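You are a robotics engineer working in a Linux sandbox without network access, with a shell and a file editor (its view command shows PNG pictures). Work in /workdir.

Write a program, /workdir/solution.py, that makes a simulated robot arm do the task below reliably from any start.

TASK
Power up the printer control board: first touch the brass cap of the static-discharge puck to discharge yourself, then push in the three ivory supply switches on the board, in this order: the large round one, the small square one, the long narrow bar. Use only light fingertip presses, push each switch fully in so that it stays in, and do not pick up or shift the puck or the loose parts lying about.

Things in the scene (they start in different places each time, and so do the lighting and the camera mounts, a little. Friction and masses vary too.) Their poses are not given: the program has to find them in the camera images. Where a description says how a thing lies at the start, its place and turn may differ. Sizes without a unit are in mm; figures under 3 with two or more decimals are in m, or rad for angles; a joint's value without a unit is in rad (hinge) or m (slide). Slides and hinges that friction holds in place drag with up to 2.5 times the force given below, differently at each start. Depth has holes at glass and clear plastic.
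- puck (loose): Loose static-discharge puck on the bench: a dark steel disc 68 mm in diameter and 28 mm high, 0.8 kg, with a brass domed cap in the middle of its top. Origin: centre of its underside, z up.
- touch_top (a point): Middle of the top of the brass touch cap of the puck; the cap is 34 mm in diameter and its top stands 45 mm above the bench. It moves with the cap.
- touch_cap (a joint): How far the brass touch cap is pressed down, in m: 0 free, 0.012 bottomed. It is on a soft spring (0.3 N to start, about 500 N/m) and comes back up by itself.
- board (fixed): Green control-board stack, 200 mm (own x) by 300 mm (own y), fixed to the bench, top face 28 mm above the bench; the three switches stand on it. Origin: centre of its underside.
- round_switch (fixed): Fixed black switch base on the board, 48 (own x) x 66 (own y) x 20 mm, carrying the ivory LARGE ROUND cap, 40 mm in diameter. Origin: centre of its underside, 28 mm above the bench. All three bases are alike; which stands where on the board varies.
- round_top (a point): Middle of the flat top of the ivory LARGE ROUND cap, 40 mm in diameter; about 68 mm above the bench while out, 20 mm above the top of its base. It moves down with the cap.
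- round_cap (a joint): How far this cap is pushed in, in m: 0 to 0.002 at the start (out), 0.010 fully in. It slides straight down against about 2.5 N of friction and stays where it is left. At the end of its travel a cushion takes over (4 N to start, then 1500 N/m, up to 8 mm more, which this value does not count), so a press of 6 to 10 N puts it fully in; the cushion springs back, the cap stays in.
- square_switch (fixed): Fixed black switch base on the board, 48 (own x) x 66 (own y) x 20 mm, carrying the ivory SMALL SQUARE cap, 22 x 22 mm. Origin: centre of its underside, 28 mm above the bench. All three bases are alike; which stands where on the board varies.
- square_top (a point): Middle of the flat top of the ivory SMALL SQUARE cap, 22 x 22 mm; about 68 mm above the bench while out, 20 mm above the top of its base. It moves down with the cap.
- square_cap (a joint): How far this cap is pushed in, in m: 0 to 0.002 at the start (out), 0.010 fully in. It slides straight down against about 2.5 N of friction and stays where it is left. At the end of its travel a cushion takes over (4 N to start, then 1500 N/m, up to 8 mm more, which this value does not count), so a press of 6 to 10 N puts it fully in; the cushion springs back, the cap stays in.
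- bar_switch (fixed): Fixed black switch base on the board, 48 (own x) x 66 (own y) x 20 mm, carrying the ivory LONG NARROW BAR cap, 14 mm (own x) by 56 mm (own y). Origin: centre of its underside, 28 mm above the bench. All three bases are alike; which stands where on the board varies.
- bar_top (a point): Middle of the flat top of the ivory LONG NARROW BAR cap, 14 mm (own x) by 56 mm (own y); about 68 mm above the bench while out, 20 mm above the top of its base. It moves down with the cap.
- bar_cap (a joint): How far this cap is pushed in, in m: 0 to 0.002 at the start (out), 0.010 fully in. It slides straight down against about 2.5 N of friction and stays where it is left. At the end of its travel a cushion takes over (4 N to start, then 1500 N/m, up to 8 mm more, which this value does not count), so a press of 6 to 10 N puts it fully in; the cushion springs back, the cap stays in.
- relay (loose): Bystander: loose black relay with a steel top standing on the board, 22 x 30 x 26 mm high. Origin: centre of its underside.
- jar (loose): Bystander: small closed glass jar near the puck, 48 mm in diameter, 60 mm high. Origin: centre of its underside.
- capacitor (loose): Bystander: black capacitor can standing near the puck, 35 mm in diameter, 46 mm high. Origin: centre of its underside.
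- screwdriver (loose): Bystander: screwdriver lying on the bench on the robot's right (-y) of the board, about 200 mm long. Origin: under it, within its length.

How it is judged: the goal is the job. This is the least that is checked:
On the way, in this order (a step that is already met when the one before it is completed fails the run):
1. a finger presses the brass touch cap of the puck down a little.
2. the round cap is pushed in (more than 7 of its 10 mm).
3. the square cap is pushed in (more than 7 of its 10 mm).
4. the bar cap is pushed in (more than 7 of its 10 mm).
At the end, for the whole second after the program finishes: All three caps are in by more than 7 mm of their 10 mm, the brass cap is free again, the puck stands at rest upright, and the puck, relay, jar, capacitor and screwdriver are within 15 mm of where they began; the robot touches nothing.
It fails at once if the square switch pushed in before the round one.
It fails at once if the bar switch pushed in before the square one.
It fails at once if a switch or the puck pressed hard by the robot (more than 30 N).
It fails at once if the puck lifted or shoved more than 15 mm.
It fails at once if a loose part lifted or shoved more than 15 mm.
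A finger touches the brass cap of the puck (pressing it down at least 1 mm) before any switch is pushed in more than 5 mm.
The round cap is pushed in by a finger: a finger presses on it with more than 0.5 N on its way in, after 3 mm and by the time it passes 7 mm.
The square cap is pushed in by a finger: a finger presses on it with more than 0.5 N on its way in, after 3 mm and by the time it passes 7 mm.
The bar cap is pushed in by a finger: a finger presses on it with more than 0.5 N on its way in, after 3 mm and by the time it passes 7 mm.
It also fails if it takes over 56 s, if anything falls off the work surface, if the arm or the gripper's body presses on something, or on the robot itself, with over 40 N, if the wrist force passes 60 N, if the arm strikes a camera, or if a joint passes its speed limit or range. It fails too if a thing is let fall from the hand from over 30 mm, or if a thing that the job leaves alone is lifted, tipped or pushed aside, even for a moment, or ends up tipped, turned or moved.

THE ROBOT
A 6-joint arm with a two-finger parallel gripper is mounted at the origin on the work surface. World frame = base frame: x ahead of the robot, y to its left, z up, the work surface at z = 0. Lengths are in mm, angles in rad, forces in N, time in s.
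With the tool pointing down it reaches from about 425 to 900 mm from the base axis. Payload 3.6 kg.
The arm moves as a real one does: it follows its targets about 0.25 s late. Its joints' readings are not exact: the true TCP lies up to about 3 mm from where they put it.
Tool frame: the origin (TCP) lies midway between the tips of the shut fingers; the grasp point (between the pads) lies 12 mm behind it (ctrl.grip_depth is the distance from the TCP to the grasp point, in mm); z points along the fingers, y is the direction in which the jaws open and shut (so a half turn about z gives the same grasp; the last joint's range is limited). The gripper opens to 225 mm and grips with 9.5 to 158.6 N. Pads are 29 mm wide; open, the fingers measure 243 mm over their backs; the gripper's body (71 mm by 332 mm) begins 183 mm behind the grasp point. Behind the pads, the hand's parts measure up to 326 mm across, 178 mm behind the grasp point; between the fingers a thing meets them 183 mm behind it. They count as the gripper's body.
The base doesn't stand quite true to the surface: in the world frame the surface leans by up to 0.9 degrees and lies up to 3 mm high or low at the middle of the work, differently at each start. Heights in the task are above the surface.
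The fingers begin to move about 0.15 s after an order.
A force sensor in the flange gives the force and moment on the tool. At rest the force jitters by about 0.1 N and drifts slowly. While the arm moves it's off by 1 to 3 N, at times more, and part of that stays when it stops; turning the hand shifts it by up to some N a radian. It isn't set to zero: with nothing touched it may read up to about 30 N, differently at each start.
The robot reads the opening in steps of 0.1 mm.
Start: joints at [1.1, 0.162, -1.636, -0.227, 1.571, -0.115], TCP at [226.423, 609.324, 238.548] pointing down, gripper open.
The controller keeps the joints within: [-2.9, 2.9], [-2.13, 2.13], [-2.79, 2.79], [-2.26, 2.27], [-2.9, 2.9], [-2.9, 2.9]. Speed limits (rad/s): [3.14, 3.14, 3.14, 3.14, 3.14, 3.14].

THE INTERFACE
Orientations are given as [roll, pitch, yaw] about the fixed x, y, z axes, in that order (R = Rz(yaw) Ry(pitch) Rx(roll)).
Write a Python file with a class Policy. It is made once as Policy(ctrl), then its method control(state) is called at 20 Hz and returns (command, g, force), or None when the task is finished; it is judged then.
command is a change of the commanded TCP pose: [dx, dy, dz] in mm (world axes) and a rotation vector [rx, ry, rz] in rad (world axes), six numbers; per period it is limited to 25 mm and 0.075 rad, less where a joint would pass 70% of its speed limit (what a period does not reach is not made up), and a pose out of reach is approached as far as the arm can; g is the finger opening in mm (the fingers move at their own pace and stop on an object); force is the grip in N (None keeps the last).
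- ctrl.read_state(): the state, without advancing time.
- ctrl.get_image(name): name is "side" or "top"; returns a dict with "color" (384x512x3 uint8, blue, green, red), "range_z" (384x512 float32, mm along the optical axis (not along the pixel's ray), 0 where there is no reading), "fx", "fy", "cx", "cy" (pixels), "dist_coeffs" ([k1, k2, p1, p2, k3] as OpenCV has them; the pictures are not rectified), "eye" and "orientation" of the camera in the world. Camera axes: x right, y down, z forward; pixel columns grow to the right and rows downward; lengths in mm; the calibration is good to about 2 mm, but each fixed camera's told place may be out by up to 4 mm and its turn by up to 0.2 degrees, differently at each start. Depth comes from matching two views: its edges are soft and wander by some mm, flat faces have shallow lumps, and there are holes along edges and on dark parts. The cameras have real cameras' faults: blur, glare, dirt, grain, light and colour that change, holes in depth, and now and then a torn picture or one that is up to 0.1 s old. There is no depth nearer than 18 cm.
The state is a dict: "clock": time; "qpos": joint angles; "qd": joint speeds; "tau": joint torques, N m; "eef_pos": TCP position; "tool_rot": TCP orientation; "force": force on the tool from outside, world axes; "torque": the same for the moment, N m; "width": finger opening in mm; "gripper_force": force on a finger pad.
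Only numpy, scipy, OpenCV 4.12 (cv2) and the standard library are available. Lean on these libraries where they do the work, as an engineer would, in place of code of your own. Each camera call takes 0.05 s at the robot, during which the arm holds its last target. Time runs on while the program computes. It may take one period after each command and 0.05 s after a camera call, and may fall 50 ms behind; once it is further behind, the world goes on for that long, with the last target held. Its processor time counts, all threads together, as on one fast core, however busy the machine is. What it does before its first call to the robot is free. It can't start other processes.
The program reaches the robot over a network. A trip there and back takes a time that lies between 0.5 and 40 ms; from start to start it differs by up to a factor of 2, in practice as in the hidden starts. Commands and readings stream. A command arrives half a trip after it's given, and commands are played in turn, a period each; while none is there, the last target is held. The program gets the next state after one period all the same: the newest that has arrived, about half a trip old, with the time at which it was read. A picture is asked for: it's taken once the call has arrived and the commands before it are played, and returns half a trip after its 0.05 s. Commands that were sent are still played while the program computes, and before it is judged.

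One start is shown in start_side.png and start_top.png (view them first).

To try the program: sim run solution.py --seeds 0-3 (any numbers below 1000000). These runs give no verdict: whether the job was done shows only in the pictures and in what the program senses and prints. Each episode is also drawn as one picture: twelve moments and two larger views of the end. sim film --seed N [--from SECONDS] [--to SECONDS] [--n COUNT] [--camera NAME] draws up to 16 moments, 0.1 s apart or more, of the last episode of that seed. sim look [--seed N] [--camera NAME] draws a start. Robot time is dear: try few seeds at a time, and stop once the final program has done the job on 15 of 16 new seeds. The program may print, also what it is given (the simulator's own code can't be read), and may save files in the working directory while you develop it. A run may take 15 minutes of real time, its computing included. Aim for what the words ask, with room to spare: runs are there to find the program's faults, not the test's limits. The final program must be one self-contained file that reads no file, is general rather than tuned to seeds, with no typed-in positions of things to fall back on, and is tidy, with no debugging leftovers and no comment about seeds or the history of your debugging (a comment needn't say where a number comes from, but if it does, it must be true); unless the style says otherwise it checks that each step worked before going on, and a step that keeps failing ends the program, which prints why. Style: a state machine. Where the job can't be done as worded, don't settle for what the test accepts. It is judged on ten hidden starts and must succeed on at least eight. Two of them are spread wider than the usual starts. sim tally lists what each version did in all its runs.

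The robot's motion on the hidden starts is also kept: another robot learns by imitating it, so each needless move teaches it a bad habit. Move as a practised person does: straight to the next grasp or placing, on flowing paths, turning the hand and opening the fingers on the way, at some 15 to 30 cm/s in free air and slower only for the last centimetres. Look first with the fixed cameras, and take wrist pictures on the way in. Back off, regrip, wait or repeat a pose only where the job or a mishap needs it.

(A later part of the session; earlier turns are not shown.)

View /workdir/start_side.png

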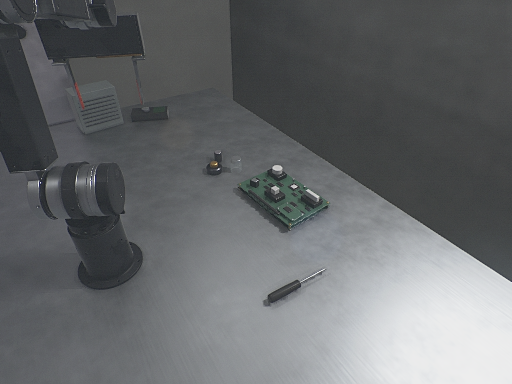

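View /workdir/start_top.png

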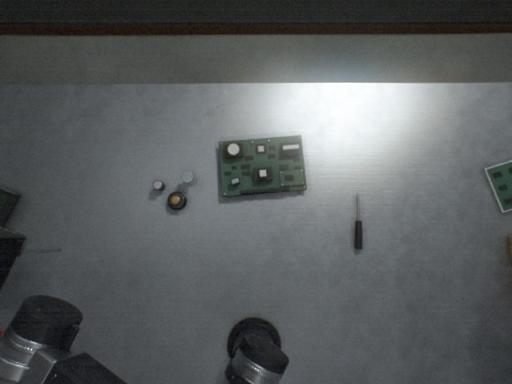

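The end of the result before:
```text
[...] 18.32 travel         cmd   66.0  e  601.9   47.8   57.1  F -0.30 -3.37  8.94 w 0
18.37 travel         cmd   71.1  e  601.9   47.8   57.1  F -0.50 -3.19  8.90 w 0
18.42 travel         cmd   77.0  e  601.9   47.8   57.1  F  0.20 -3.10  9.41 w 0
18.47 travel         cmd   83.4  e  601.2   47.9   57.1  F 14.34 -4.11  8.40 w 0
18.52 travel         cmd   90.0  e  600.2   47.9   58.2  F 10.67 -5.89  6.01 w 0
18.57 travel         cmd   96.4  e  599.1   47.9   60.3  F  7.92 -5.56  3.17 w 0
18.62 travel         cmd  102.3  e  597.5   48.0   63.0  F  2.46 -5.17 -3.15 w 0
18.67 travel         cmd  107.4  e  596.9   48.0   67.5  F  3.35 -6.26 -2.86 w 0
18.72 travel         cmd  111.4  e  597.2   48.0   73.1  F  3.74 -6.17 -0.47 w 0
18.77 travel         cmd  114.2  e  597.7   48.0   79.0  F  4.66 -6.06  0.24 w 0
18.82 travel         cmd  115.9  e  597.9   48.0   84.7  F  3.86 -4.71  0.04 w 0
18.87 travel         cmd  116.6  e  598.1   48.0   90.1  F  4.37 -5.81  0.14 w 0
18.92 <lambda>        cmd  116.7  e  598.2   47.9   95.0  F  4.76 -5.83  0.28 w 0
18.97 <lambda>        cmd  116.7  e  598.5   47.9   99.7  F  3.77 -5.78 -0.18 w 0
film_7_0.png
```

View /workdir/pics/film_7_0.png

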